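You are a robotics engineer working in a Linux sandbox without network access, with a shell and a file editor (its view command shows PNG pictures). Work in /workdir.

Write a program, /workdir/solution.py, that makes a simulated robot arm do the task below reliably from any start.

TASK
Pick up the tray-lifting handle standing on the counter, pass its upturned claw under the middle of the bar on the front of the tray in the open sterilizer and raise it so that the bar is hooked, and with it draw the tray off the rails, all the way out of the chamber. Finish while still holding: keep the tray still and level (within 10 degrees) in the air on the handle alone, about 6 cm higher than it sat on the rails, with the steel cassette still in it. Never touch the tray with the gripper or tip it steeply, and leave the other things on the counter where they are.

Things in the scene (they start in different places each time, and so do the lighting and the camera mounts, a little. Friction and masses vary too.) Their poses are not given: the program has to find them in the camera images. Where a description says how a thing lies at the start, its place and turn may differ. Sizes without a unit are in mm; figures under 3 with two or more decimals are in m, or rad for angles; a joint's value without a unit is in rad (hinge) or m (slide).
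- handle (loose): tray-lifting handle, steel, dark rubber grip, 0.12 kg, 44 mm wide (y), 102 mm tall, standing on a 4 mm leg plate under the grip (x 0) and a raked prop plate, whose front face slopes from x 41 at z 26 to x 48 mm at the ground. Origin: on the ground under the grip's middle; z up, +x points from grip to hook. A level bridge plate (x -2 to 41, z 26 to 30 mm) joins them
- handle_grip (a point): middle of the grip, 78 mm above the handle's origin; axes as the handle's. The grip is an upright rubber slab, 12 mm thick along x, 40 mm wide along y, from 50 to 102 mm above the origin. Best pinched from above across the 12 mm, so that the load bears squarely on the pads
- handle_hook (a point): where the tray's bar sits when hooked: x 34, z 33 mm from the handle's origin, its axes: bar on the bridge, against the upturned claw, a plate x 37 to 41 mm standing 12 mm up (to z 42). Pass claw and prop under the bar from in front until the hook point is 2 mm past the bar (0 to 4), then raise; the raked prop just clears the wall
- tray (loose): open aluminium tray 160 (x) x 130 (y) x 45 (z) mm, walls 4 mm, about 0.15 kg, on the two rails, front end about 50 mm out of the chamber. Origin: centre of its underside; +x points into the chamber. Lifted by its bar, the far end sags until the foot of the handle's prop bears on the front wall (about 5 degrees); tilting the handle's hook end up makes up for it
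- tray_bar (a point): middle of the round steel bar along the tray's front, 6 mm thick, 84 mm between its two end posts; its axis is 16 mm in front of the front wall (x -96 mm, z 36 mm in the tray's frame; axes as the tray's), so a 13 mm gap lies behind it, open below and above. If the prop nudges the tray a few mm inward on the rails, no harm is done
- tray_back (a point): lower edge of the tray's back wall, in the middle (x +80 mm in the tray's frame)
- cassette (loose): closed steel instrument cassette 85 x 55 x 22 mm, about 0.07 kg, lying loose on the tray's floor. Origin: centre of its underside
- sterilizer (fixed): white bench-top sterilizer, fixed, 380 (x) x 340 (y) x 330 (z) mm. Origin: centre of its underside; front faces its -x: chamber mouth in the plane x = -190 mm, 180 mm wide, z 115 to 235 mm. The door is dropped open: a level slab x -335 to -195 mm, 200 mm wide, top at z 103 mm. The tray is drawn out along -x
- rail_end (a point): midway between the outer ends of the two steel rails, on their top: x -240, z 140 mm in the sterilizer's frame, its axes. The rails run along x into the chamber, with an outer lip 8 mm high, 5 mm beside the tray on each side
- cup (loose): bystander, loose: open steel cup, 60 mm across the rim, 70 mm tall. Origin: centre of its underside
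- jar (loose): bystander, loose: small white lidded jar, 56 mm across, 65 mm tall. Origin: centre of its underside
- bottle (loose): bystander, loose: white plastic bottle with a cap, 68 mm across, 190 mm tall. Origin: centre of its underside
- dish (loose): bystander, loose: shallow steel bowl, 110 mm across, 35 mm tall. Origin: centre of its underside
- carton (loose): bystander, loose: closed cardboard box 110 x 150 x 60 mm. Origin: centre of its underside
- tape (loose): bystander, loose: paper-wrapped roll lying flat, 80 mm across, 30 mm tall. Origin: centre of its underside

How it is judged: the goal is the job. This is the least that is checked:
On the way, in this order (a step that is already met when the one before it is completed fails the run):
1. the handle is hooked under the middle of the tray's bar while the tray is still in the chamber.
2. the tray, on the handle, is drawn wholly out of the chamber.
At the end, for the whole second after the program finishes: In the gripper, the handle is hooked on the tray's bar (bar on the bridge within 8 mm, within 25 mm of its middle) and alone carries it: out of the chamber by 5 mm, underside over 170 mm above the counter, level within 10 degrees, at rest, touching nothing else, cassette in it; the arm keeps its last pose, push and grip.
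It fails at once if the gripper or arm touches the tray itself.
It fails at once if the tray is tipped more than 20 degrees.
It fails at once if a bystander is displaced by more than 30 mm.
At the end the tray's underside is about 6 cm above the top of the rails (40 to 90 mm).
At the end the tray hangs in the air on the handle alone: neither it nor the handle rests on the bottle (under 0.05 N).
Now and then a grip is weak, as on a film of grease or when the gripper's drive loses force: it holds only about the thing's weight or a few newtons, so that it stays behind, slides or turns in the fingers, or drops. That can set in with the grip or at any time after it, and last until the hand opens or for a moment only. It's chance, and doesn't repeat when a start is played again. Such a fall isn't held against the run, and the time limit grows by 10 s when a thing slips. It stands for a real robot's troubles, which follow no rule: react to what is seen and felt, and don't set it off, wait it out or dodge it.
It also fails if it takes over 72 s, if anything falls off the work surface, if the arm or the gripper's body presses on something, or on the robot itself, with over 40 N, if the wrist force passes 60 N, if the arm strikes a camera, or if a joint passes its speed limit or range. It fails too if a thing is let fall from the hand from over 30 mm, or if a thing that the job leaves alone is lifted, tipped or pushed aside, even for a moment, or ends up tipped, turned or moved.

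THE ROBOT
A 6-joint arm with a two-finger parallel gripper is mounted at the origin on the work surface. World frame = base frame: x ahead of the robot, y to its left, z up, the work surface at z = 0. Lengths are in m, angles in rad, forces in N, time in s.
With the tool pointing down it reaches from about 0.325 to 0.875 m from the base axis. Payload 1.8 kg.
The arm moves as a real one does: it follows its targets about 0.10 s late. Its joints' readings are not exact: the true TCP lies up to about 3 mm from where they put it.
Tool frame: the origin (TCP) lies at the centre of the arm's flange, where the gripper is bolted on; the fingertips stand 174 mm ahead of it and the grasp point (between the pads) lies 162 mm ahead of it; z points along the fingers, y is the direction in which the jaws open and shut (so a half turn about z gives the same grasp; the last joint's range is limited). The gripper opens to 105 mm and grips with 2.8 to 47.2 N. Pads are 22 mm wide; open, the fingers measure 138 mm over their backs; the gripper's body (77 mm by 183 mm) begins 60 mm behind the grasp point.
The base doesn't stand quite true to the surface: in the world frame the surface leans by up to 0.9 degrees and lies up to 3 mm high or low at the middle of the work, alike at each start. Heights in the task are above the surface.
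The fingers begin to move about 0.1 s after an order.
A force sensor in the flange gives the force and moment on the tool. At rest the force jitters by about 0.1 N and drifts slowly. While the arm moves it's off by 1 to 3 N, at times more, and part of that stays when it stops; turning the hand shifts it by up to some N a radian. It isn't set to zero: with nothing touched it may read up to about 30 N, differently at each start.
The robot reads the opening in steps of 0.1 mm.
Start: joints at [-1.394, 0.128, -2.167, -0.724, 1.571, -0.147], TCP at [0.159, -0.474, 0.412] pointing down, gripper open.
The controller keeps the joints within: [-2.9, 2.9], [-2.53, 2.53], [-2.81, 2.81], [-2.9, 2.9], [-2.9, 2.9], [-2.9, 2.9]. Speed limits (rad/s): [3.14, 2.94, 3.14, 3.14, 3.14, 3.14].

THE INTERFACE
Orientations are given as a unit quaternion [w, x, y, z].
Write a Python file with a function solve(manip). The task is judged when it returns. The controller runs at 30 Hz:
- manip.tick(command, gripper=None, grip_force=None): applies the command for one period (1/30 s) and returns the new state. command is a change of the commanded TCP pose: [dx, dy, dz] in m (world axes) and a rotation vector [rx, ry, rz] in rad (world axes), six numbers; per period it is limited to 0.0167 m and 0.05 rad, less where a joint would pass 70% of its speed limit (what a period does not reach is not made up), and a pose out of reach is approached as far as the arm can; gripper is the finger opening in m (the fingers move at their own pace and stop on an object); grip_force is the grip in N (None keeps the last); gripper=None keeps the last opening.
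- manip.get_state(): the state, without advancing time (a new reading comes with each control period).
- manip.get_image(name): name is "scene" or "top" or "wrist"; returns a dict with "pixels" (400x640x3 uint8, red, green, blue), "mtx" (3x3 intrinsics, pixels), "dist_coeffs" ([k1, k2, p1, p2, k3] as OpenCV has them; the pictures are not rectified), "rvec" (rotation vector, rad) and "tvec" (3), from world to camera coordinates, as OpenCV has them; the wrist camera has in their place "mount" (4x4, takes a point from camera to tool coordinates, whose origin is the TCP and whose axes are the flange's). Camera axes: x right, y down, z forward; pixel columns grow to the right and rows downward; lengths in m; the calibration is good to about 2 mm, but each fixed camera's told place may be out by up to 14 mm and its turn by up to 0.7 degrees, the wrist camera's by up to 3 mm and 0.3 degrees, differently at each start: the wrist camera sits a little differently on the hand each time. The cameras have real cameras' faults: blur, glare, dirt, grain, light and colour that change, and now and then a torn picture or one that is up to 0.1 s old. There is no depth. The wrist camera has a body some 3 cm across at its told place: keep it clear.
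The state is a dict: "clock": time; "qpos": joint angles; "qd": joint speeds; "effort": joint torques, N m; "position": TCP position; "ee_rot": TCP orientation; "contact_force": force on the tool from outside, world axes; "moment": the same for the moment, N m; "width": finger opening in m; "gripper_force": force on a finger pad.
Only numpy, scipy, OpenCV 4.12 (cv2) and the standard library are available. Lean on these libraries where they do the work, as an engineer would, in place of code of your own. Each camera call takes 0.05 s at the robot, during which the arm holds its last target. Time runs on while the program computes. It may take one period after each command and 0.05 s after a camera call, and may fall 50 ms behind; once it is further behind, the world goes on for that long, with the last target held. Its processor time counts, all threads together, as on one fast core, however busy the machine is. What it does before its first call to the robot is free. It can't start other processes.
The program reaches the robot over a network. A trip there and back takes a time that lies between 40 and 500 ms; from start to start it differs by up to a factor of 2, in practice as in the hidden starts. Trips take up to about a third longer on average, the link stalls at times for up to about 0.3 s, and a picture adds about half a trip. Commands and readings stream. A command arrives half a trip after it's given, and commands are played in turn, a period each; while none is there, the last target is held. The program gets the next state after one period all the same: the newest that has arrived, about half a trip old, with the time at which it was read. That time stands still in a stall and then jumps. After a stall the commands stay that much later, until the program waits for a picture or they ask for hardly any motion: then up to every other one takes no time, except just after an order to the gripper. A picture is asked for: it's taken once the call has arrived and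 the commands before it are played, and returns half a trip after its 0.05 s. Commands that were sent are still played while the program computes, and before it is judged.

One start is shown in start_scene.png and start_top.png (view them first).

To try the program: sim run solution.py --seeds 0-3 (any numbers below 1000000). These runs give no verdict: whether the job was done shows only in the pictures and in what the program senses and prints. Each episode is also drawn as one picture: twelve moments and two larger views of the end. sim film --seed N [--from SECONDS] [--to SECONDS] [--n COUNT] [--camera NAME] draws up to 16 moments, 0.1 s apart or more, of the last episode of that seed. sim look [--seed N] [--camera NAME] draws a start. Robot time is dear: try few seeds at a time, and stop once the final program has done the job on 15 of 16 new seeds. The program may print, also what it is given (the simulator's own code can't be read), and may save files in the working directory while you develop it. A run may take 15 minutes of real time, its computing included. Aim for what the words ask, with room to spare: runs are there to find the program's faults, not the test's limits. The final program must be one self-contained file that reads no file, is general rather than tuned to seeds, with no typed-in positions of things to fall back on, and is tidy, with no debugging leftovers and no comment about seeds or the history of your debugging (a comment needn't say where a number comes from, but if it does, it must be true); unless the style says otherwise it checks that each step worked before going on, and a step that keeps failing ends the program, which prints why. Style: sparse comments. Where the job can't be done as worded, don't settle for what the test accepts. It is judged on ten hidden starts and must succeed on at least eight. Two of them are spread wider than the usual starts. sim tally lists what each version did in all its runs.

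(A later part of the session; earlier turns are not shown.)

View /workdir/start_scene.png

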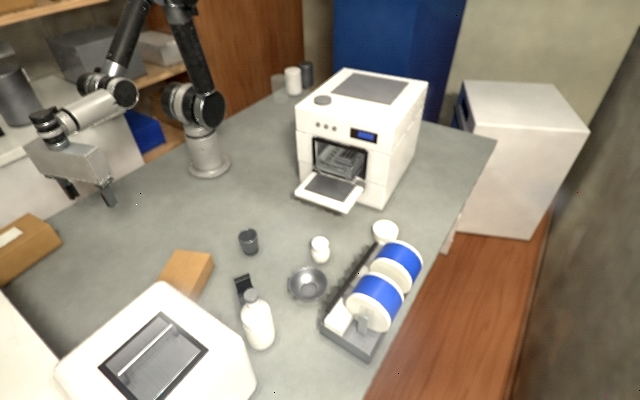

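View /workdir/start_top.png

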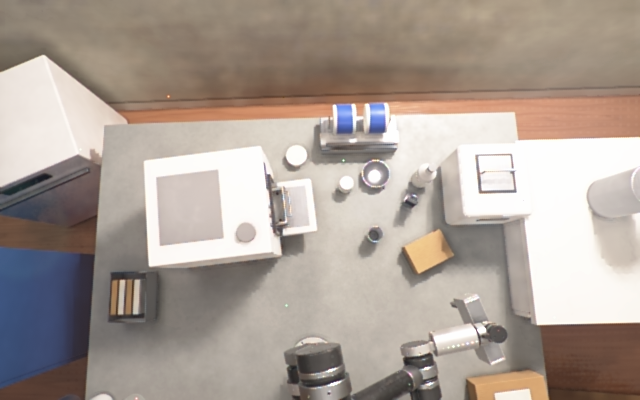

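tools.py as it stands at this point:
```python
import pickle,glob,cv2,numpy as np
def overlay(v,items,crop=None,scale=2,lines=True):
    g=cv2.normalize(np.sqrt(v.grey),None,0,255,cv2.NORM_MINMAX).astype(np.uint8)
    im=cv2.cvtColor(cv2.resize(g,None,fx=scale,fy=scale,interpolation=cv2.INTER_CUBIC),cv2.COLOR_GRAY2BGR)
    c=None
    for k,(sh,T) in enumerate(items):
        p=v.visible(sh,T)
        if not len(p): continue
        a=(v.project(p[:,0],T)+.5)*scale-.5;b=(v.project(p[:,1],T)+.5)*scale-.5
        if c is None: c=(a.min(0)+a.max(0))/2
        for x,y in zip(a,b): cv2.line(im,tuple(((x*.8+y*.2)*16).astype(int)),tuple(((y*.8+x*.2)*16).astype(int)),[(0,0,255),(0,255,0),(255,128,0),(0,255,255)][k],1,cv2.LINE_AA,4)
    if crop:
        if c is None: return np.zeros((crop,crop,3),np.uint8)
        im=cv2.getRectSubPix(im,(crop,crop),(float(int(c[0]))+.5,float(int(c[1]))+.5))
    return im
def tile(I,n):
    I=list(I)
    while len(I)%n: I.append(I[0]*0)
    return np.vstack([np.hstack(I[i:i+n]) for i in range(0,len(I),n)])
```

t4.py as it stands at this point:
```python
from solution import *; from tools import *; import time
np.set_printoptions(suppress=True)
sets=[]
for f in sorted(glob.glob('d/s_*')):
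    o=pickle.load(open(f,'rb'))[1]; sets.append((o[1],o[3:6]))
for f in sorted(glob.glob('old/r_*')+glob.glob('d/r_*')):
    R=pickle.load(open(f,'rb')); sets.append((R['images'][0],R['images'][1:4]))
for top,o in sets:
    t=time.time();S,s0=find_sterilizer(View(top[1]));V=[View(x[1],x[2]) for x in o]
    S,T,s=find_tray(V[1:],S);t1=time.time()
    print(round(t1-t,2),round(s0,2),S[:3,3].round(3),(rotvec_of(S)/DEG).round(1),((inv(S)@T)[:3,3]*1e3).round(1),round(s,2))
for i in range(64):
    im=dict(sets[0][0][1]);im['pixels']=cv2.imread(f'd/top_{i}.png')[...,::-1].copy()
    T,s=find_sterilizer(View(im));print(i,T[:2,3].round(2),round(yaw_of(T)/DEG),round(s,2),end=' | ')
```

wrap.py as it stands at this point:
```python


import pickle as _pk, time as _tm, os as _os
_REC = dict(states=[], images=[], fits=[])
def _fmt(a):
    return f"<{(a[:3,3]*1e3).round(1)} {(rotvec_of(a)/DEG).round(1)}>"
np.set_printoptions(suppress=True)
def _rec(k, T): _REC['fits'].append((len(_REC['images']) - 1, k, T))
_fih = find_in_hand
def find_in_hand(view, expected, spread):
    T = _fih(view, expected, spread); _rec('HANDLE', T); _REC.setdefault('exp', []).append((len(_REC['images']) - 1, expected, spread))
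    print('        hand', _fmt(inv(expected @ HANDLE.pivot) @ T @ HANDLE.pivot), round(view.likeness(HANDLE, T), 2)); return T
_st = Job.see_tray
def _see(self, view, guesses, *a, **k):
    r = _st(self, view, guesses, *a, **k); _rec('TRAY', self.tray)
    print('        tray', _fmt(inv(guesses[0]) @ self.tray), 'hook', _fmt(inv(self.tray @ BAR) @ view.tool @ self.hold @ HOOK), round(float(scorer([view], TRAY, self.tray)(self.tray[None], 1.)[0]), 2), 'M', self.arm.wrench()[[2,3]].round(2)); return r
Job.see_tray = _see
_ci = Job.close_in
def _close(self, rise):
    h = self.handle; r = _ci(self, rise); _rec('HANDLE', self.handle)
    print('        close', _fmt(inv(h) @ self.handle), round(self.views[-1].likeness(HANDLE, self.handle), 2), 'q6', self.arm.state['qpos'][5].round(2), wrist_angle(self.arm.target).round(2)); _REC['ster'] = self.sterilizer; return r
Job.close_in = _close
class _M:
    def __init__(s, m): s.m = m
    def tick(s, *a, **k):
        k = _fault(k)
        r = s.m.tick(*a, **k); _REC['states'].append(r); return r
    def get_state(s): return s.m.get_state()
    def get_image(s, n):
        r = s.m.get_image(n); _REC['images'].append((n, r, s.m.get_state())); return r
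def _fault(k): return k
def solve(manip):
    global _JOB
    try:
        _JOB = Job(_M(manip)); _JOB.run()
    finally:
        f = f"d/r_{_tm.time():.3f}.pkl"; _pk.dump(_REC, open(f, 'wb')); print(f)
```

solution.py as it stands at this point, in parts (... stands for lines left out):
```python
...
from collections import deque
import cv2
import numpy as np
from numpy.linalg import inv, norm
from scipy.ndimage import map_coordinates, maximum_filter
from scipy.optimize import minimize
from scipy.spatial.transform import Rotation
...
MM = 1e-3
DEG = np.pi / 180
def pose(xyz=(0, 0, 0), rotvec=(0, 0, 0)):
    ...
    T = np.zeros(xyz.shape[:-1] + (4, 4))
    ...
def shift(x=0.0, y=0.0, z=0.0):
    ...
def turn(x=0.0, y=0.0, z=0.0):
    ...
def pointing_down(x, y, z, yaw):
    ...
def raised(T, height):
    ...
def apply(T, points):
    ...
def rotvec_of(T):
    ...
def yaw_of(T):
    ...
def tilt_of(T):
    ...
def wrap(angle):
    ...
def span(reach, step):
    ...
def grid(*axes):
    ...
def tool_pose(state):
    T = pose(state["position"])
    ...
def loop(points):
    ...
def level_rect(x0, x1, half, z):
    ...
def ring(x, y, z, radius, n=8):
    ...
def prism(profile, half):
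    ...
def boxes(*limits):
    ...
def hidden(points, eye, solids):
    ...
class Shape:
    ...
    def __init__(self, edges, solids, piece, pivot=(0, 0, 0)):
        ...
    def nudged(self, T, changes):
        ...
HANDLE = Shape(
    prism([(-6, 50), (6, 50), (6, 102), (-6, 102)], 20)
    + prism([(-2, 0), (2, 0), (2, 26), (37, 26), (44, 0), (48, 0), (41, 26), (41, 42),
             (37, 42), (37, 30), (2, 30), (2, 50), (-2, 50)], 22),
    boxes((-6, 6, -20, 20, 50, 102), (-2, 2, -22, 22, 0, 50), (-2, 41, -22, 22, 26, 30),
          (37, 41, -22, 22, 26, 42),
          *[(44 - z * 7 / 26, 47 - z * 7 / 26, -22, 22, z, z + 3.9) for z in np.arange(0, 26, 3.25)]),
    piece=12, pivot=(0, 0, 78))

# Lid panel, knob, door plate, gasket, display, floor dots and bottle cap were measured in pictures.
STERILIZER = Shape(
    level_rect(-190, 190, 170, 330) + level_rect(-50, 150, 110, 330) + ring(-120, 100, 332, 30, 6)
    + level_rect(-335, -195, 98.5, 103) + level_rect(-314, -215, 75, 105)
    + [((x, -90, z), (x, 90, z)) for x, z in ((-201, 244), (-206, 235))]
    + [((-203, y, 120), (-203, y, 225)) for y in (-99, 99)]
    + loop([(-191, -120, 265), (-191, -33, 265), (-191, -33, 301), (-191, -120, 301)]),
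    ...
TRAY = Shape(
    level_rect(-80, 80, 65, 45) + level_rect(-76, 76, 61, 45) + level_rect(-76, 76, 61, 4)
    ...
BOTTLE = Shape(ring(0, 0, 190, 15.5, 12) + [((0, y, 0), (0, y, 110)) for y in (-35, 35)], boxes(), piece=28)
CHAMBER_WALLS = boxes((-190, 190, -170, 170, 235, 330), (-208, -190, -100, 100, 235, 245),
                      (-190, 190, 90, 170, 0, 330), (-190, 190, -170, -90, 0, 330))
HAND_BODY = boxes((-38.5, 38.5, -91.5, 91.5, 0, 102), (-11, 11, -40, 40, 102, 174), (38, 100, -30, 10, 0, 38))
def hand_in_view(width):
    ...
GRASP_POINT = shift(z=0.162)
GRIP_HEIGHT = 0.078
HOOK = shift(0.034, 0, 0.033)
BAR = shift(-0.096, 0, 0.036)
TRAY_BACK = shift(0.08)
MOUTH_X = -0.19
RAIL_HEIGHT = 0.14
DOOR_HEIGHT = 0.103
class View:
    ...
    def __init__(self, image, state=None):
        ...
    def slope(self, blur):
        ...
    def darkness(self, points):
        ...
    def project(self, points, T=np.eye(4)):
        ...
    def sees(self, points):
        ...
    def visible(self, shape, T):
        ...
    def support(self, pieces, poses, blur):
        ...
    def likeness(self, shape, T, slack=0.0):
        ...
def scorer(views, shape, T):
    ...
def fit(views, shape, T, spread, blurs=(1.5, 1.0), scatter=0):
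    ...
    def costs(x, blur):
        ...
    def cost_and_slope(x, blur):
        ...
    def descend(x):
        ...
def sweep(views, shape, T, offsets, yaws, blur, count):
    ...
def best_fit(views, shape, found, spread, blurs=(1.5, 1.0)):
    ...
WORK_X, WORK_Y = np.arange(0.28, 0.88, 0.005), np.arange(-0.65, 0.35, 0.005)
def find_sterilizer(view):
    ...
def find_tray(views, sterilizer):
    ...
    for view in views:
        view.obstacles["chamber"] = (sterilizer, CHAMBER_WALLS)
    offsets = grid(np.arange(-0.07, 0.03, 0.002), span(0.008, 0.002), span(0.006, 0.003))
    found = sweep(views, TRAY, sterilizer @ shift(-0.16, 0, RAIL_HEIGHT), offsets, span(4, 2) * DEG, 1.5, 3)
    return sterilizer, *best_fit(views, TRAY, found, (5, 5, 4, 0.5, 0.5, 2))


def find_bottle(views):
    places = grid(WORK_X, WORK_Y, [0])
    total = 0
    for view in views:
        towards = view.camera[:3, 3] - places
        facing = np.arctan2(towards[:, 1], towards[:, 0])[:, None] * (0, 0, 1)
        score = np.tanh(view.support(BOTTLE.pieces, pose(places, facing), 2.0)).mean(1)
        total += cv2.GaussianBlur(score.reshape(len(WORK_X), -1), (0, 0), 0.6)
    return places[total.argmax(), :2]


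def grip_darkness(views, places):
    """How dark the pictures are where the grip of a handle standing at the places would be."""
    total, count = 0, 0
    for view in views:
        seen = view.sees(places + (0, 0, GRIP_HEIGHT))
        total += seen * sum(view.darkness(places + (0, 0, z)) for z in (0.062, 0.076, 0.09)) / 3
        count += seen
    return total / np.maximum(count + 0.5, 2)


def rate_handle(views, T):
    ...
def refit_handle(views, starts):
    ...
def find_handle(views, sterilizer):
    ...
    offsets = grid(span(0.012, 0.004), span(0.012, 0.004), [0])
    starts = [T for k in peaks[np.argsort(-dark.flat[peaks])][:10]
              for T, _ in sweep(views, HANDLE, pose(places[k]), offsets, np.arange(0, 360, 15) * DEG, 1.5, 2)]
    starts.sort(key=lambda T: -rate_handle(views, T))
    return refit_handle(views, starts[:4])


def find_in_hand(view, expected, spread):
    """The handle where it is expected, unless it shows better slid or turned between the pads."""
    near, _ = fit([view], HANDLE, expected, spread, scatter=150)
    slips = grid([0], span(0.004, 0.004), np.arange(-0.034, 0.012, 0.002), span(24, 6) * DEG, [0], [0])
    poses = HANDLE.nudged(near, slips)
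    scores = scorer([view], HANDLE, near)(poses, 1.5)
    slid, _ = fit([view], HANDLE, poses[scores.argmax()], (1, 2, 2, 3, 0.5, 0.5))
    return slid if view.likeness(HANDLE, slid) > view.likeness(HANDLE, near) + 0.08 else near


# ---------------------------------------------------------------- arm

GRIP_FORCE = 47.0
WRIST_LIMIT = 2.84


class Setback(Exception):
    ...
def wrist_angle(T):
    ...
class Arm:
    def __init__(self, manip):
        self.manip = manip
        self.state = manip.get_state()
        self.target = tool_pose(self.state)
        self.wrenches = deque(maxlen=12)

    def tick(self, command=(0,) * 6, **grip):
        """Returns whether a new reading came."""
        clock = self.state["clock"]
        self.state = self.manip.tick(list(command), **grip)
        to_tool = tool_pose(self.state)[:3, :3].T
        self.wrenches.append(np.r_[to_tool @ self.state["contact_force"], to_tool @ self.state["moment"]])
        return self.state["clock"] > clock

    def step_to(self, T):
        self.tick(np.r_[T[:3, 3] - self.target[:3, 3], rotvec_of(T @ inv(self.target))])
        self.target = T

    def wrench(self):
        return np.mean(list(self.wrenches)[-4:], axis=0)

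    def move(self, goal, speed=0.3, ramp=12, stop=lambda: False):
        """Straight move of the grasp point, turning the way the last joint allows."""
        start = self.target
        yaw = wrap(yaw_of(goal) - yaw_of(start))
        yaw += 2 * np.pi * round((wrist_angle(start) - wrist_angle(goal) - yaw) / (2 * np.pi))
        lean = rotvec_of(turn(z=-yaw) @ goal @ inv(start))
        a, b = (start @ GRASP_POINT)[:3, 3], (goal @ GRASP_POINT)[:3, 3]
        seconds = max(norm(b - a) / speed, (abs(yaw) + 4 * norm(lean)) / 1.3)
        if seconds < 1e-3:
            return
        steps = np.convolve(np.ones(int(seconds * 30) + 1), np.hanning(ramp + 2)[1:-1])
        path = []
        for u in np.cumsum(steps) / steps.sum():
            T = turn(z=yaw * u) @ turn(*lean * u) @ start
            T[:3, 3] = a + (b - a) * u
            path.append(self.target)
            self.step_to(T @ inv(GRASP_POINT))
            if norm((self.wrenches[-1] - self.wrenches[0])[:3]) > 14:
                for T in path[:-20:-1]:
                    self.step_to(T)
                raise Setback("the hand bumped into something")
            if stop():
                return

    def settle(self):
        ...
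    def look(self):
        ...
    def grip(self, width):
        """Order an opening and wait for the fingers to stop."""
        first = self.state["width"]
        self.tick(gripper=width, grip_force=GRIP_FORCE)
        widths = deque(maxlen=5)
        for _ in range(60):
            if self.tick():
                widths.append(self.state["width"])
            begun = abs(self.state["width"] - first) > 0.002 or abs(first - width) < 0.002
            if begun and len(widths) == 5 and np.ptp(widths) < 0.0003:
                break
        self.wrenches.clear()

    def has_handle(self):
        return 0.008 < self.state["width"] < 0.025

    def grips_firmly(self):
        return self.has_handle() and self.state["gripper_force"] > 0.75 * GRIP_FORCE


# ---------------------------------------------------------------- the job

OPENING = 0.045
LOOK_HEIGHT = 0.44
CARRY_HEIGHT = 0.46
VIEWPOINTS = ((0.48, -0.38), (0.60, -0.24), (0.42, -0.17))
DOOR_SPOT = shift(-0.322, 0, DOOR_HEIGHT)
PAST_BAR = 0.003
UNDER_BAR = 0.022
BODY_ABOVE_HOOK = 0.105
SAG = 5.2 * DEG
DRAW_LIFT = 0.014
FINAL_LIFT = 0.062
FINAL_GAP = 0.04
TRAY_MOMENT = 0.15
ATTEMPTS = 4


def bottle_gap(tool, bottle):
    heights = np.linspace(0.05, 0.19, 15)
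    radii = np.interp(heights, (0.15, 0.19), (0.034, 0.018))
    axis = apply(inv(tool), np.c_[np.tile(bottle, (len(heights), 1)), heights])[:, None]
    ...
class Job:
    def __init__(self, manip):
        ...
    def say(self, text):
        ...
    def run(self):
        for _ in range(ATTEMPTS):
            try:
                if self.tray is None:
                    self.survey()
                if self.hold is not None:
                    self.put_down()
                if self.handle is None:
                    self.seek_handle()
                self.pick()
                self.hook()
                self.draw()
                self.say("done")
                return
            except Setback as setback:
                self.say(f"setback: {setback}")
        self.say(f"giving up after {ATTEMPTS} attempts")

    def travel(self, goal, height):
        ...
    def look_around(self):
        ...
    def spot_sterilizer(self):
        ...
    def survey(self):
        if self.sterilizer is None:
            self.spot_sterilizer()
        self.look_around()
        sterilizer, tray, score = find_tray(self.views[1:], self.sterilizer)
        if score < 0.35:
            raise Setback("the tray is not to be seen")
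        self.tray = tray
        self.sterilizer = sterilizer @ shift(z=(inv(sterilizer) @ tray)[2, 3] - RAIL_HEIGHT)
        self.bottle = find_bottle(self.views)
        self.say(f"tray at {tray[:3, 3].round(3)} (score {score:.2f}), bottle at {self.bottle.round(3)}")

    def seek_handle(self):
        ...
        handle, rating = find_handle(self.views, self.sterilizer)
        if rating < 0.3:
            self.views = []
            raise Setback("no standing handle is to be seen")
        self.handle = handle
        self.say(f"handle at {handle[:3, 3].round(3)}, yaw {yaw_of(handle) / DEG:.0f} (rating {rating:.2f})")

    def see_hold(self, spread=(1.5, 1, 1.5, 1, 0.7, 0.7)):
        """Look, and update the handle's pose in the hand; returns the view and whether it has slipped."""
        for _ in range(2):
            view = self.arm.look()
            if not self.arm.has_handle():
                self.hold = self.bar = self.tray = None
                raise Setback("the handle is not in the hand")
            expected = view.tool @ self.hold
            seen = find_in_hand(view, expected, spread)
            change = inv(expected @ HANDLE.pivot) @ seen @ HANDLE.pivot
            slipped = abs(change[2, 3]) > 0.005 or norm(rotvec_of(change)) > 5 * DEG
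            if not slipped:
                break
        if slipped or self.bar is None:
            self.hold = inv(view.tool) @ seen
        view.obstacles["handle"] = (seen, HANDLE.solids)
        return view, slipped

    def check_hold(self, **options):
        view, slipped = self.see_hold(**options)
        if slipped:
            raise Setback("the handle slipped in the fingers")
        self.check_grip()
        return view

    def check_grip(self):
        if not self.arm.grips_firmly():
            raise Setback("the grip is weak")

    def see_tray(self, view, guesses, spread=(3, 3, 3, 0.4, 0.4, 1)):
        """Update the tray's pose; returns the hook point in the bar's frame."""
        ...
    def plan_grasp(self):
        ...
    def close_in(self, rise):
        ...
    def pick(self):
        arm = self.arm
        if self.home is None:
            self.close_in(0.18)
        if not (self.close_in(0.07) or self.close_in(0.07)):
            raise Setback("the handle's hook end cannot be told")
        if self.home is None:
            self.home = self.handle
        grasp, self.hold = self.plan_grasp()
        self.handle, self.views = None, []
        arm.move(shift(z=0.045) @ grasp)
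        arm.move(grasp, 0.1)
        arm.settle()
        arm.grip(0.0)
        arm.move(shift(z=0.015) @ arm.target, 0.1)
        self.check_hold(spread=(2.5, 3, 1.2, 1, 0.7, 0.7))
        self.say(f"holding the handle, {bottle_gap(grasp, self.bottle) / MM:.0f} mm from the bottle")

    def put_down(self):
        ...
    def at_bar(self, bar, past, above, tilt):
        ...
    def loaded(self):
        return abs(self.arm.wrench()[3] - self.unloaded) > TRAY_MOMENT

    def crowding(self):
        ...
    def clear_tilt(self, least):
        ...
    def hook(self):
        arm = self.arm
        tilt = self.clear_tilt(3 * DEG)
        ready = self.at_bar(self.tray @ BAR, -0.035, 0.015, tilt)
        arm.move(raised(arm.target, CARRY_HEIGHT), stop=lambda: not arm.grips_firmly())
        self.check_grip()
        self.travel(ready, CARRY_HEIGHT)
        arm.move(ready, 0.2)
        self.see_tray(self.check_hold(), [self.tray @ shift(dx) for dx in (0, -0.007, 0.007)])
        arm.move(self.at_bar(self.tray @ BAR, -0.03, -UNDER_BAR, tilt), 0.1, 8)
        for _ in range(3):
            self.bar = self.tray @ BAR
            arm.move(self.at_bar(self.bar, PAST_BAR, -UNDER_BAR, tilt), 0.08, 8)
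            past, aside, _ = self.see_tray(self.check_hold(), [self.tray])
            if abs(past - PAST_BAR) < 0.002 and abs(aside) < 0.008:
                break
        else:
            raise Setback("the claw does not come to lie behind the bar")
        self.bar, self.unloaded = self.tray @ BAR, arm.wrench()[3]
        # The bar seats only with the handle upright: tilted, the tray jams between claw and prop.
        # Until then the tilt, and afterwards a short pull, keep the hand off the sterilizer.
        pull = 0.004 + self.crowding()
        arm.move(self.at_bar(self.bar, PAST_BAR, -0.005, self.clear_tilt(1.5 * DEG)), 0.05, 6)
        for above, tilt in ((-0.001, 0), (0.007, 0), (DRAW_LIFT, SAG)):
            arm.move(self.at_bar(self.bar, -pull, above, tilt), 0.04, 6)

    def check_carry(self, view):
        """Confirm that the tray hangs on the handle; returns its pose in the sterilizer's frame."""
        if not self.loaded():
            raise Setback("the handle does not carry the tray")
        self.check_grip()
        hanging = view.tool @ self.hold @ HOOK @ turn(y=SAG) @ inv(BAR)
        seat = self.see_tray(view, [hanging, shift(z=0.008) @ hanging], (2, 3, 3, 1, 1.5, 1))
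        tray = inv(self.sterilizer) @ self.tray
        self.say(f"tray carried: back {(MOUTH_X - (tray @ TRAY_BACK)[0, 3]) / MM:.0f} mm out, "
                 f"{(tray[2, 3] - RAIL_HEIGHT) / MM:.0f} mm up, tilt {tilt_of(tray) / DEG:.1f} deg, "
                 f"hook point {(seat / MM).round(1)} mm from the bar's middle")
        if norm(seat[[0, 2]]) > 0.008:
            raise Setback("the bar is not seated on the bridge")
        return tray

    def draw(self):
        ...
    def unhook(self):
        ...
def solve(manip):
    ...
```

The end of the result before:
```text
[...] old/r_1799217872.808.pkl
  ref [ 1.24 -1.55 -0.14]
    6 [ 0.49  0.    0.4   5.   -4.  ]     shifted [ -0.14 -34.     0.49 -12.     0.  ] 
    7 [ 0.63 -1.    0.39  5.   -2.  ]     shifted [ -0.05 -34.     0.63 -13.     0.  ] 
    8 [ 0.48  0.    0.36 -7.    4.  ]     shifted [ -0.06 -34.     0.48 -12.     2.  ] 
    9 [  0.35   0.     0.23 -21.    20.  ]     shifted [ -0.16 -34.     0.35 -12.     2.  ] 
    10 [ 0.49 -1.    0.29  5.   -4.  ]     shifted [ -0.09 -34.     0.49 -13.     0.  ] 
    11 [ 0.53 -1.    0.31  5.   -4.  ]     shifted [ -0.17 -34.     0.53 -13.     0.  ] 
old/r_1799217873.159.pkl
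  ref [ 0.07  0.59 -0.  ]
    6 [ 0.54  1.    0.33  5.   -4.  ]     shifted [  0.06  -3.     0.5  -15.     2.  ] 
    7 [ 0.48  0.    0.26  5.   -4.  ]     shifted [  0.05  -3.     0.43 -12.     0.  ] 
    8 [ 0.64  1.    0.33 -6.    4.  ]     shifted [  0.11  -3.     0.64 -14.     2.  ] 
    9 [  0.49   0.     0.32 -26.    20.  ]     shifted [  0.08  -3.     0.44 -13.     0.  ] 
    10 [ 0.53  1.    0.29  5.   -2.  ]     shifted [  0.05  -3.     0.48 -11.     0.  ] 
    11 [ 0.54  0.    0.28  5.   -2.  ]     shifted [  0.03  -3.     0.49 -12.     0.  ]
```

```bash
cd /workdir; python3 - <<'E'
s=open('solution.py').read()
def rep(a,b,n=1):
    global s
    assert s.count(a)==n,(a,s.count(a))
    s=s.replace(a,b)
rep('''# Lid panel''','''# The edges that shift in the wrist picture when the handle slides; the grip's count double.
HANDLE_RUNGS = Shape(
    [((x0, y, z), (x1, y, z))
     for x0, x1, half, z in 2 * [(-6, 6, 20, 50), (-6, 6, 20, 102)] + [(2, 37, 22, 30), (37, 41, 22, 42)]
     for y in (-half, half)],
    HANDLE.solids, piece=7, pivot=(0, 0, 78))

# Lid panel''')
a=s.index("def find_in_hand");b=s.index("# ---------------------------------------------------------------- arm")
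s=s[:a]+'''def find_slip(view, expected):
    """The held handle's pose if it has clearly slid or turned between the pads, else None."""
    slips = grid([0], [0], np.arange(-0.034, 0.012, 0.001), span(24, 2) * DEG, [0], [0])
    poses = HANDLE_RUNGS.nudged(expected, slips)
    scores = np.tanh(view.support(view.visible(HANDLE_RUNGS, expected), poses, 1.0)).mean(1)
    scores -= 0.1 * np.tanh(abs(slips[:, 3]) / (8 * DEG))
    unmoved = (abs(slips[:, 2]) < 0.0035) & (abs(slips[:, 3]) < 3 * DEG)
    return poses[scores.argmax()] if scores.max() > scores[unmoved].max() + 0.12 else None


'''+s[b:]
rep('''        to_tool = tool_pose(self.state)[:3, :3].T
        self.wrenches.append(np.r_[to_tool @ self.state["contact_force"], to_tool @ self.state["moment"]])
''','''        self.wrenches.append(np.r_[self.state["contact_force"], self.state["moment"]])
''')
rep('''    def wrench(self):
        return np.mean(list(self.wrenches)[-4:], axis=0)''','''    def moment(self):
        return np.mean(list(self.wrenches)[-4:], axis=0)[3:]''')
rep("abs(self.arm.wrench()[3] - self.unloaded) > TRAY_MOMENT","(self.arm.moment() - self.unloaded) @ self.sterilizer[:3, 1] > TRAY_MOMENT")
rep("arm.wrench()[3]","arm.moment()")
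a=s.index("    def see_hold");b=s.index("    def check_grip")
s=s[:a]+'''    def see_hold(self):
        """Look, and follow any slip of the handle; returns the view and whether there was one."""
        for _ in range(2):
            view = self.arm.look()
            if not self.arm.has_handle():
                self.hold = self.bar = self.tray = None
                raise Setback("the handle is not in the hand")
            slipped = find_slip(view, view.tool @ self.hold)
            if slipped is None:
                break
        else:
            self.hold = inv(view.tool) @ slipped
        view.obstacles["handle"] = (view.tool @ self.hold, HANDLE.solids)
        return view, slipped is not None

    def check_hold(self):
        view, slipped = self.see_hold()
        if slipped:
            raise Setback("the handle slipped in the fingers")
        self.check_grip()
        return view

'''+s[b:]
rep('''        arm.move(shift(z=0.015) @ arm.target, 0.1)
        self.check_hold(spread=(2.5, 3, 1.2, 1, 0.7, 0.7))
''','''        # While the handle still stands, its height is known and one picture fixes the rest.
        for _ in range(3):
            view = arm.look()
            seen, _ = fit([view], HANDLE, view.tool @ self.hold, (2.5, 3, 0.5, 1, 0.5, 0.5), scatter=150)
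            if view.likeness(HANDLE, seen) > 0.35:
                self.hold = inv(view.tool) @ seen
                break
        arm.move(shift(z=0.015) @ arm.target, 0.1)
        self.check_hold()
''')
rep("norm(seat[[0, 2]]) > 0.008","norm(seat[[0, 2]]) > 0.009")
open('solution.py','w').write(s)
w=open('wrap.py').read()
a=w.index('_fih = ');b=w.index('_st = ')
w=w[:a]+'''_fs = find_slip
def find_slip(view, expected):
    T = _fs(view, expected); _rec('HANDLE', expected if T is None else T)
    print('        hand', None if T is None else _fmt(inv(expected @ HANDLE.pivot) @ T @ HANDLE.pivot), round(view.likeness(HANDLE, expected), 2)); return T
'''+w[b:]
w=w.replace("self.arm.wrench()[[2,3]].round(2)","round(self.arm.moment() @ self.sterilizer[:3, 1],2)")
open('wrap.py','w').write(w)
E
mk(){ cat solution.py wrap.py faults.py > $1.py; echo "def _trigger(J): return $2" >> $1.py; echo "_effect=$3" >> $1.py; }
mv d/r_* old/
mk f1 "J.arm.state['gripper_force']>46" "dict(gripper=0.0135)"
mk f4 "J.bar is not None and _past(J)[0]<-0.12 and _past(J)[2]>0" "dict(grip_force=10.0)"
mk f5 "J.bar is not None and _past(J)[0]<-0.03 and _past(J)[2]>0" "dict(gripper=0.0135)"
for p in "f1 14" "f4 13" "f5 46"; do set -- $p; sim run $1.py --seeds $2 > log_$1.txt; cat log_$1.txt | cut -c1-170; done
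```

```text
seed 14: ran (36.08 s, 4.11 s of it while the program computed)
  peaks (forces smoothed over 0.04 s; joint_speed as a share of its limit): {'wrist_N': 3.88, 'joint_speed': 0.29}
  printed:
      7.9 s  tray at [0.53  0.152 0.135] (score 0.80), bottle at [0.36  0.205]
      7.9 s  handle at [ 0.583 -0.097 -0.002], yaw 76 (rating 0.66)
            close <[ 1.1  2.  -0.6] [ 0.   0.  -2.3]> 0.72 q6 -0.05 -0.05
            close <[-0.2  0.2  0.1] [0.  0.  0.6]> 0.74 q6 -0.01 -0.01
    FAULT at 15.125
            hand <[ -0.   0. -16.] [ 0.  0. -0.]> 0.42
            hand <[ -0.  -0. -16.] [ 0.  0. -0.]> 0.43
     16.7 s  setback: the handle slipped in the fingers
            hand None 0.66
            close <[ 1.8  0.5 -0.3] [ 0.   0.  -0.6]> 0.74 q6 -0.02 -0.02
            hand None 0.6
     23.5 s  holding the handle, 256 mm from the bottle
            hand None 0.67
            tray <[0.8 2.7 0.2] [0.2 0.1 0.4]> hook <[-35.8  -2.3  15.2] [-0.3 -3.1 -0.4]> 0.8 M 0.17
            hand None 0.47
            tray <[-1.6 -0.3  2. ] [ 0.1  0.2 -0.2]> hook <[  4.9   0.7 -26.1] [ 0.1 -3.2  0.2]> 0.81 M 0.17
            hand None 0.52
            tray <[-0.8 -1.   3. ] [-0.2  0.   0.1]> hook <[ 0.8  1.  -3. ] [ 0.2 -5.2 -0.1]> 0.79 M 0.5
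     30.8 s  tray carried: back -107 mm out, 19 mm up, tilt 0.2 deg, hook point [ 0.8  1.  -3. ] mm from the bar's middle
            hand None 0.64
            tray <[-1.  -0.7  2.8] [-0.3  0.3 -0.2]> hook <[ 0.9  0.3 -3.3] [ 0.3 -5.5  0.2]> 0.95 M 0.52
     33.1 s  tray carried: back 40 mm out, 14 mm up, tilt 0.2 deg, hook point [ 0.9  0.3 -3.3] mm from the bar's middle
            hand None 0.63
            tray <[-1.2 -0.9  3.2] [-0.3  0.2 -0.2]> hook <[ 1.1  0.5 -3.6] [ 0.3 -5.4  0.1]> 1.0 M 0.52
     34.6 s  tray carried: back 40 mm out, 62 mm up, tilt 0.1 deg, hook point [ 1.1  0.5 -3.6] mm from the bar's middle
     34.6 s  done
    d/r_1799218532.257.pkl
seed 14 drawn, picture: /workdir/pics/film_26_14.png
1 run
seed 13: ran (53.95 s, 4.08 s of it while the program computed)
  peaks (forces smoothed over 0.04 s; joint_speed as a share of its limit): {'wrist_N': 4.29, 'joint_speed': 0.49}
  printed:
      8.4 s  tray at [0.502 0.214 0.134] (score 0.97), bottle at [ 0.635 -0.41 ]
      8.4 s  handle at [ 0.555 -0.209 -0.   ], yaw -138 (rating 0.63)
            close <[-0.7 -4.1  0.4] [ 0.  0. -1.]> 0.66 q6 -2.78 -2.78
            close <[ 0.7 -0.2 -0.5] [0.  0.  0.4]> 0.73 q6 -2.76 -2.76
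            hand None 0.62
     18.4 s  holding the handle, 136 mm from the bottle
            hand None 0.56
            tray <[-0.5  1.2  0.5] [ 0.1  0.  -0.1]> hook <[-34.9  -2.6  14.1] [-0.3 -3.   0.1]> 1.12 M 0.01
            hand None 0.67
            tray <[-0.1  0.5  1.2] [0.  0.  0.1]> hook <[  3.7   0.6 -24.2] [ 0.1 -3.   0. ]> 1.13 M 0.02
            hand None 0.54
            tray <[-1.2 -0.8  5.2] [-0.4  0.1 -0.1]> hook <[ 1.1  0.5 -5.4] [ 0.4 -5.3  0. ]> 1.01 M 0.39
     27.4 s  tray carried: back -105 mm out, 22 mm up, tilt 0.5 deg, hook point [ 1.1  0.5 -5.4] mm from the bar's middle
    FAULT at 28.9333
            hand None 0.49
            hand None 0.49
     29.8 s  setback: the grip is weak
            hand None 0.49
            hand None 0.57
            close <[-0.6 -2.2 -2.3] [-0.  -0.  -0.8]> 0.75 q6 -0.05 -0.05
            hand None 0.75
     41.9 s  holding the handle, 355 mm from the bottle
            hand None 0.69
            tray <[-1.8 -1.7 -0.8] [ 0.1 -0.   0.3]> hook <[-33.3   2.3  15.7] [-0.1 -3.  -0.3]> 1.09 M 0.02
            hand None 0.78
            tray <[-0.3  0.2  1.5] [-0.1  0.   0.2]> hook <[  4.2   1.  -24.8] [ 0.2 -3.  -0.1]> 1.13 M 0.02
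            hand None 0.63
            tray <[-2.1  0.4  5. ] [-0.4  1.   0.2]> hook <[ 1.5 -0.3 -6.7] [ 0.4 -6.2 -0.2]> 1.04 M 0.4
     48.7 s  tray carried: back -98 mm out, 23 mm up, tilt 1.4 deg, hook point [ 1.5 -0.3 -6.7] mm from the bar's middle
            hand None 0.63
            tray <[-2.1  0.9  4.7] [-0.1  1.1  0.4]> hook <[ 1.5 -0.2 -6.6] [ 0.1 -6.3 -0.4]> 1.09 M 0.44
     51.0 s  tray carried: back 40 mm out, 12 mm up, tilt 0.5 deg, hook point [ 1.5 -0.2 -6.6] mm from the bar's middle
            hand None 0.61
            tray <[-2.3  0.8  5.2] [-0.3  1.   0.4]> hook <[ 1.7 -0.3 -6.8] [ 0.3 -6.2 -0.4]> 1.1 M 0.44
     52.5 s  tray carried: back 40 mm out, 62 mm up, tilt 0.2 deg, hook point [ 1.7 -0.3 -6.8] mm from the bar's middle
     52.5 s  done
    d/r_1799218573.377.pkl
seed 13 drawn, picture: /workdir/pics/film_27_13.png
1 run
seed 46: ran (42.35 s, 3.45 s of it while the program computed)
  peaks (forces smoothed over 0.04 s; joint_speed as a share of its limit): {'wrist_N': 35.16, 'joint_speed': 0.44}
  printed:
      7.8 s  tray at [0.552 0.111 0.135] (score 1.02), bottle at [ 0.63  -0.415]
      7.8 s  handle at [ 0.598 -0.342 -0.001], yaw 126 (rating 0.69)
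            close <[ 4.2 -1.1 -0.3] [ 0.   0.  -0.8]> 0.76 q6 -1.49 -1.49
            close <[ 0.5 -0.4  0.4] [0.  0.  0.9]> 0.78 q6 -1.47 -1.47
            hand None 0.75
     18.5 s  holding the handle, 2 mm from the bottle
            hand None 0.72
            tray <[-0.2  2.  -1.9] [-0.1  0.2 -0.2]> hook <[-34.4  -2.4  15.6] [ 0.1 -4.1  0.2]> 0.83 M 0.1
            hand None 0.53
            tray <[-0.   0.3  1.8] [ 0.1 -0.2  0.2]> hook <[  3.   -0.1 -23.9] [-0.1 -3.6 -0.2]> 0.7 M 0.09
            hand None 0.59
            tray <[-0.3 -1.   1. ] [-0.6 -0.6 -0.4]> hook <[0.7 0.  0.1] [ 0.6 -4.6  0.4]> 0.8 M 0.41
     26.9 s  tray carried: back -108 mm out, 15 mm up, tilt 0.8 deg, hook point [0.7 0.  0.1] mm from the bar's middle
    FAULT at 27.4167
            hand None 0.51
            hand None 0.5
     28.5 s  setback: the grip is weak
            hand None 0.5
     31.3 s  setback: the hand bumped into something
            hand <[ -0.   0. -32.] [2. 0. 0.]> 0.09
            hand <[  0.  -0. -31.] [-0. -0.  0.]> 0.08
     32.8 s  setback: the hand bumped into something
            hand None 0.2
            hand None 0.1
     40.9 s  setback: the handle is not where it seemed to be
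     40.9 s  giving up after 4 attempts
    d/r_1799218608.001.pkl
seed 46 drawn, picture: /workdir/pics/film_28_46.png
1 run
```

```bash
cd /workdir; sim film --seed 46 --from 27 --to 33 --n 12 --camera wrist; sim film --seed 46 --from 14.5 --to 20 --n 6 --camera scene; ls -t pics | head -3;  python3 - <<'E'
from solution import *; from tools import *
np.set_printoptions(precision=2,suppress=True)
R=pickle.load(open('d/r_1799218608.001.pkl','rb'))
for s in R['states'][::3]:
    if 27<s['clock']<32: print(round(s['clock'],2),s['position']*1e3,s['contact_force'],s['moment'],round(s['width'],4),round(s['gripper_force'],1))
E
```

```text
picture: /workdir/pics/part_1_46.png
picture: /workdir/pics/part_2_46.png
part_2_46.png
part_1_46.png
film_28_46.png
27.05 [615.04 -49.61 374.97] [ 5.51 -6.36  3.31] [-0.45 -0.63 -0.05] 0.0117 47.1
27.15 [615.04 -49.61 374.96] [ 5.59 -5.99  3.29] [-0.44 -0.63 -0.05] 0.0117 47.1
27.25 [615.02 -49.95 374.97] [ 5.42 -6.21  3.48] [-0.42 -0.63 -0.05] 0.0117 47.1
27.35 [614.78 -52.71 374.96] [ 5.22 -5.8   3.48] [-0.41 -0.64 -0.07] 0.0117 47.1
27.45 [614.63 -58.68 375.76] [ 5.54 -5.89  3.55] [-0.43 -0.63 -0.06] 0.0117 47.1
27.55 [614.27 -67.39 376.81] [ 5.14 -5.87  3.85] [-0.43 -0.63 -0.06] 0.0117 47.1
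27.65 [613.77 -77.18 378.06] [ 5.68 -6.2   3.17] [-0.63 -0.73 -0.07] 0.013 11.3
27.75 [613.45 -86.87 377.98] [ 5.36 -7.19  4.65] [-0.45 -0.6  -0.02] 0.0136 6.4
27.85 [613.45 -90.99 376.16] [ 5.31 -6.76  3.98] [-0.45 -0.61 -0.02] 0.0136 6.4
27.95 [613.59 -91.1  375.03] [ 5.22 -6.15  4.56] [-0.35 -0.62 -0.05] 0.0136 5.4
28.05 [613.63 -91.12 374.79] [ 5.46 -6.8   4.5 ] [-0.37 -0.62 -0.04] 0.0136 5.3
28.32 [613.66 -91.16 374.56] [ 5.81 -6.38  4.51] [-0.35 -0.61 -0.04] 0.0136 4.9
28.58 [613.67 -91.17 374.43] [ 5.5  -6.59  4.78] [-0.34 -0.61 -0.03] 0.0136 4.8
28.84 [613.68 -91.17 374.42] [ 5.51 -6.34  4.8 ] [-0.35 -0.61 -0.03] 0.0136 4.8
28.94 [613.68 -91.17 374.41] [ 5.71 -6.39  4.7 ] [-0.35 -0.61 -0.03] 0.0136 4.8
29.04 [613.68 -91.17 374.41] [ 5.51 -6.31  4.73] [-0.35 -0.62 -0.04] 0.0136 4.8
29.14 [613.68 -91.17 374.41] [ 5.72 -6.4   4.82] [-0.35 -0.61 -0.03] 0.0136 4.9
29.24 [613.68 -91.17 374.41] [ 5.5  -6.02  4.89] [-0.35 -0.61 -0.03] 0.0136 5.1
29.34 [613.68 -91.17 374.41] [ 5.46 -6.53  4.61] [-0.36 -0.61 -0.05] 0.0136 5.1
29.44 [613.68 -91.14 374.41] [ 5.26 -7.25  4.6 ] [-0.41 -0.6  -0.01] 0.0136 5.2
29.54 [614.03 -88.78 374.41] [ 5.67 -7.5   4.49] [-0.46 -0.6   0.  ] 0.0136 5.3
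29.64 [615.27 -82.56 374.88] [ 5.34 -7.47  3.97] [-0.41 -0.6  -0.02] 0.0136 5.5
29.74 [616.49 -73.27 374.86] [ 5.57 -6.66  4.91] [-0.37 -0.6  -0.05] 0.0136 5.2
29.84 [616.43 -63.   372.64] [ 5.09 -6.91  4.51] [-0.28 -0.57 -0.05] 0.0136 3.5
29.94 [616.19 -54.18 372.07] [ 5.87 -7.28  4.53] [-0.25 -0.58 -0.07] 0.0136 3.3
30.04 [615.95 -49.03 373.36] [ 5.4  -6.39  5.23] [-0.28 -0.58 -0.08] 0.0136 4.5
30.14 [615.7  -47.72 374.29] [ 5.42 -6.58  4.35] [-0.35 -0.59 -0.06] 0.0136 5.2
30.24 [615.56 -47.69 374.33] [ 5.58 -7.4   4.15] [-0.36 -0.57 -0.05] 0.0136 4.8
30.34 [615.45 -45.76 373.59] [ 5.54 -7.5   5.07] [-0.23 -0.52 -0.03] 0.0136 1.6
30.44 [615.21 -41.34 372.24] [ 5.59 -7.33  5.28] [-0.17 -0.53 -0.04] 0.0135 1.2
30.53 [615.07 -36.64 370.81] [ 5.23 -6.69  6.27] [-0.14 -0.51 -0.05] 0.0135 1.2
30.64 [615.34 -32.05 366.63] [ 5.   -5.76  5.82] [-0.11 -0.53 -0.04] 0.0135 1.1
30.74 [615.77 -30.37 363.37] [ 5.55 -6.74  7.56] [-0.04 -0.4  -0.05] 0.0135 0.0
30.84 [616.24 -30.44 362.63] [ 5.41 -7.1  11.11] [-0.18 -0.07 -0.01] 0.0135 1.8
30.94 [616.89 -30.54 362.17] [ 5.26 -8.92 23.99] [-0.63  0.82  0.1 ] 0.0135 8.2
31.04 [618.62 -30.59 362.38] [  5.92 -10.79  40.78] [-1.16  1.73  0.22] 0.0135 16.5
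31.14 [619.29 -31.03 362.38] [  6.24 -11.13  42.31] [-1.25  1.72  0.26] 0.0136 17.2
31.24 [619.13 -31.21 362.14] [  6.78 -11.32  39.65] [-1.19  1.56  0.25] 0.0136 15.9
31.34 [618.06 -31.33 361.49] [  6.2  -11.39  37.14] [-1.19  1.62  0.24] 0.0136 14.9
31.44 [617.52 -31.32 361.35] [  5.8  -10.65  35.72] [-1.12  1.56  0.23] 0.0136 14.0
31.54 [617.48 -31.34 361.3 ] [  5.83 -10.82  35.74] [-1.14  1.59  0.24] 0.0136 14.2
31.81 [617.47 -31.34 361.29] [  5.93 -10.63  36.11] [-1.14  1.59  0.24] 0.0136 14.2
```

View /workdir/pics/part_1_46.png

View /workdir/pics/part_2_46.png

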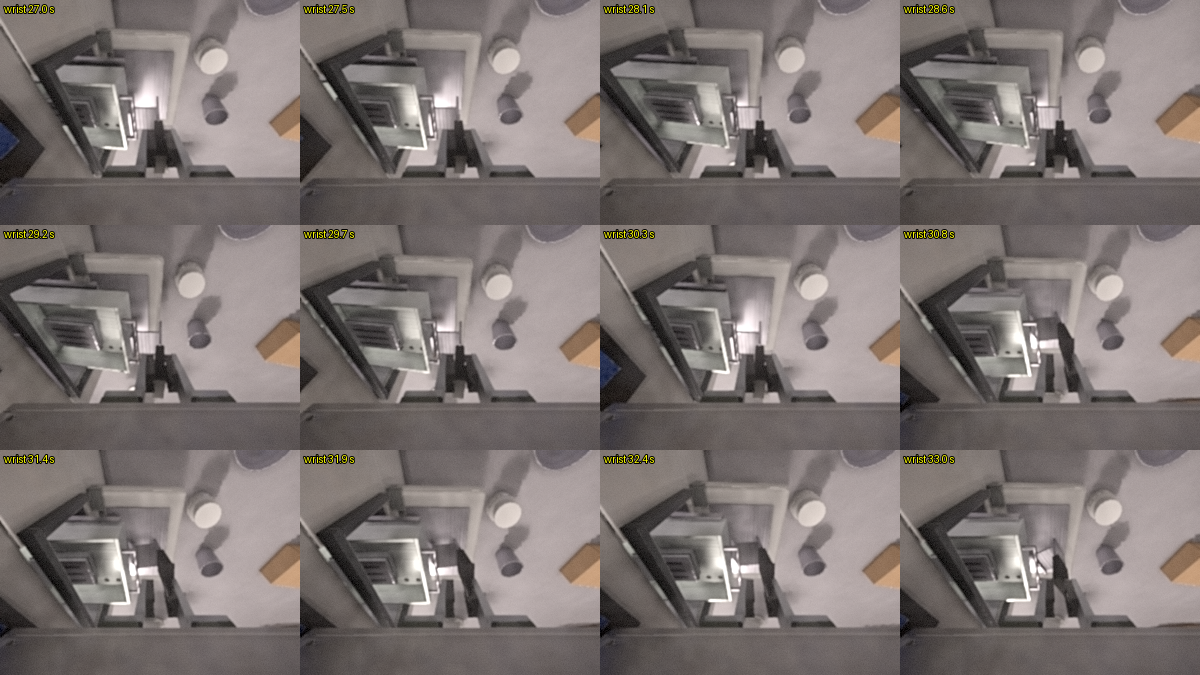

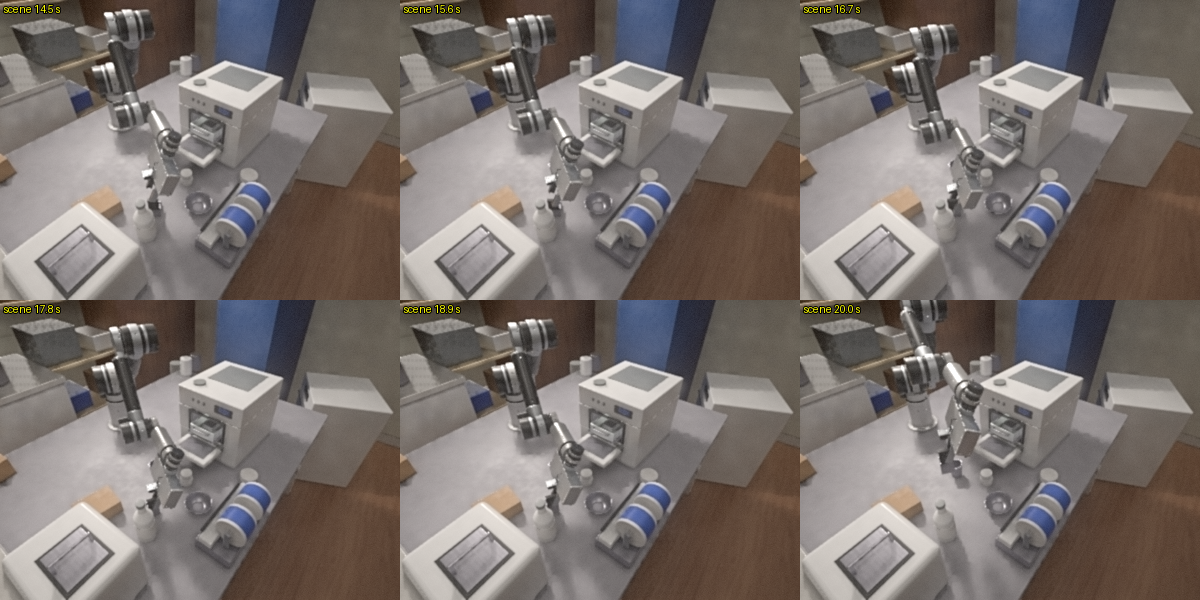

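```bash
cd /workdir; python3 - <<'E'
s=open('solution.py').read()
def rep(a,b,n=1):
    global s
    assert s.count(a)==n,(a,s.count(a))
    s=s.replace(a,b)
a=s.index("def find_bottle");b=s.index("def grip_darkness")
s=s[:a]+'''def find_bottle(views, sterilizer):
    places = grid(WORK_X, WORK_Y, [0])
    total = 0
    for view in views:
        towards = view.camera[:3, 3] - places
        facing = np.arctan2(towards[:, 1], towards[:, 0])[:, None] * (0, 0, 1)
        score = np.tanh(view.support(BOTTLE.pieces, pose(places, facing), 2.0)).mean(1)
        total += cv2.GaussianBlur(score.reshape(len(WORK_X), -1), (0, 0), 0.6).ravel()
    in_front = apply(inv(sterilizer), places)[:, 0] < -0.3
    return places[np.argmax(total * in_front), :2]


'''+s[b:]
rep("find_bottle(self.views)","find_bottle(self.views, self.sterilizer)")
rep('''        self.wrenches = deque(maxlen=12)
''','''        self.wrenches = deque(maxlen=12)
        self.holding = False
''')
rep('''            if stop():
''','''            self.check_holding()
            if stop():
''')
rep('''        self.wrenches.clear()

    def has_handle(self):
        return 0.008 < self.state["width"] < 0.025

    def grips_firmly(self):
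        return self.has_handle() and self.state["gripper_force"] > 0.75 * GRIP_FORCE
''','''        self.wrenches.clear()
        self.holding = width == 0
        self.check_holding()

    def check_holding(self):
        if self.holding and not 0.008 < self.state["width"] < 0.025:
            self.holding = False
            raise Setback("the handle is not in the hand")

    def grips_firmly(self):
        return self.state["gripper_force"] > 0.75 * GRIP_FORCE
''')
rep('''            if not self.arm.has_handle():
                self.hold = self.bar = self.tray = None
                raise Setback("the handle is not in the hand")
''','''            self.arm.check_holding()
''')
rep('''                if self.tray is None:
                    self.survey()
''','''                if self.hold is not None and not self.arm.holding:
                    self.hold = self.bar = self.tray = None
                if self.tray is None:
                    self.survey()
''')
rep("ATTEMPTS = 4","ATTEMPTS = 5")
open('solution.py','w').write(s)
E
cat > t4.py <<'E'
from solution import *; from tools import *; import time
np.set_printoptions(suppress=True,precision=2)
for f in sorted(glob.glob('old/r_17992183*')+glob.glob('old/r_17992184*')+glob.glob('old/r_17992181*')+glob.glob('d/r_*')):
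    R=pickle.load(open(f,'rb'))
    if 'ster' not in R: continue
    n=4 if f[-18:-8]>'1799218300' else 3
    views=[View(x[1],x[2]) for x in R['images'][1:1+n]]
    places = grid(WORK_X, WORK_Y, [0]); total=0
    for view in views:
        towards = view.camera[:3, 3] - places
        facing = np.arctan2(towards[:, 1], towards[:, 0])[:, None] * (0, 0, 1)
        score = np.tanh(view.support(BOTTLE.pieces, pose(places, facing), 2.0)).mean(1)
        total += cv2.GaussianBlur(score.reshape(len(WORK_X), -1), (0, 0), 0.6).ravel()
    total*=apply(inv(R['ster']), places)[:, 0] < -0.3
    k=total.argmax(); o=total*(norm(places-places[k],axis=1)>.04); print(n,places[k],total[k],places[o.argmax()],o.max())
E
python3 t4.py
```

```text
4 [ 0.63 -0.45  0.  ] 0.8897091 [ 0.59 -0.16  0.  ] 0.6360886
4 [ 0.64 -0.41  0.  ] 1.0308297 [ 0.54 -0.23  0.  ] 0.8519331
4 [ 0.63 -0.41  0.  ] 1.057876 [ 0.47 -0.17  0.  ] 0.68289185
3 [ 0.68 -0.41  0.  ] 0.7573088 [ 0.52 -0.12  0.  ] 0.59310836
3 [ 0.65 -0.43  0.  ] 0.83770984 [ 0.63 -0.19  0.  ] 0.7050784
3 [ 0.68 -0.42  0.  ] 0.8186686 [ 0.7 -0.2  0. ] 0.6018029
3 [ 0.67 -0.4   0.  ] 0.6028839 [ 0.44 -0.17  0.  ] 0.48743653
3 [ 0.65 -0.42  0.  ] 1.0692306 [ 0.42 -0.11  0.  ] 0.7550073
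3 [ 0.69 -0.44  0.  ] 0.7009227 [ 0.48 -0.11  0.  ] 0.501325
3 [ 0.62 -0.45  0.  ] 1.0035754 [ 0.42 -0.28  0.  ] 0.7922158
4 [ 0.66 -0.4   0.  ] 0.98950756 [ 0.53 -0.54  0.  ] 0.84081936
4 [ 0.62 -0.45  0.  ] 1.1761538 [ 0.45 -0.23  0.  ] 0.6213378
4 [ 0.7 -0.4  0. ] 0.741917 [ 0.48 -0.05  0.  ] 0.6693626
```

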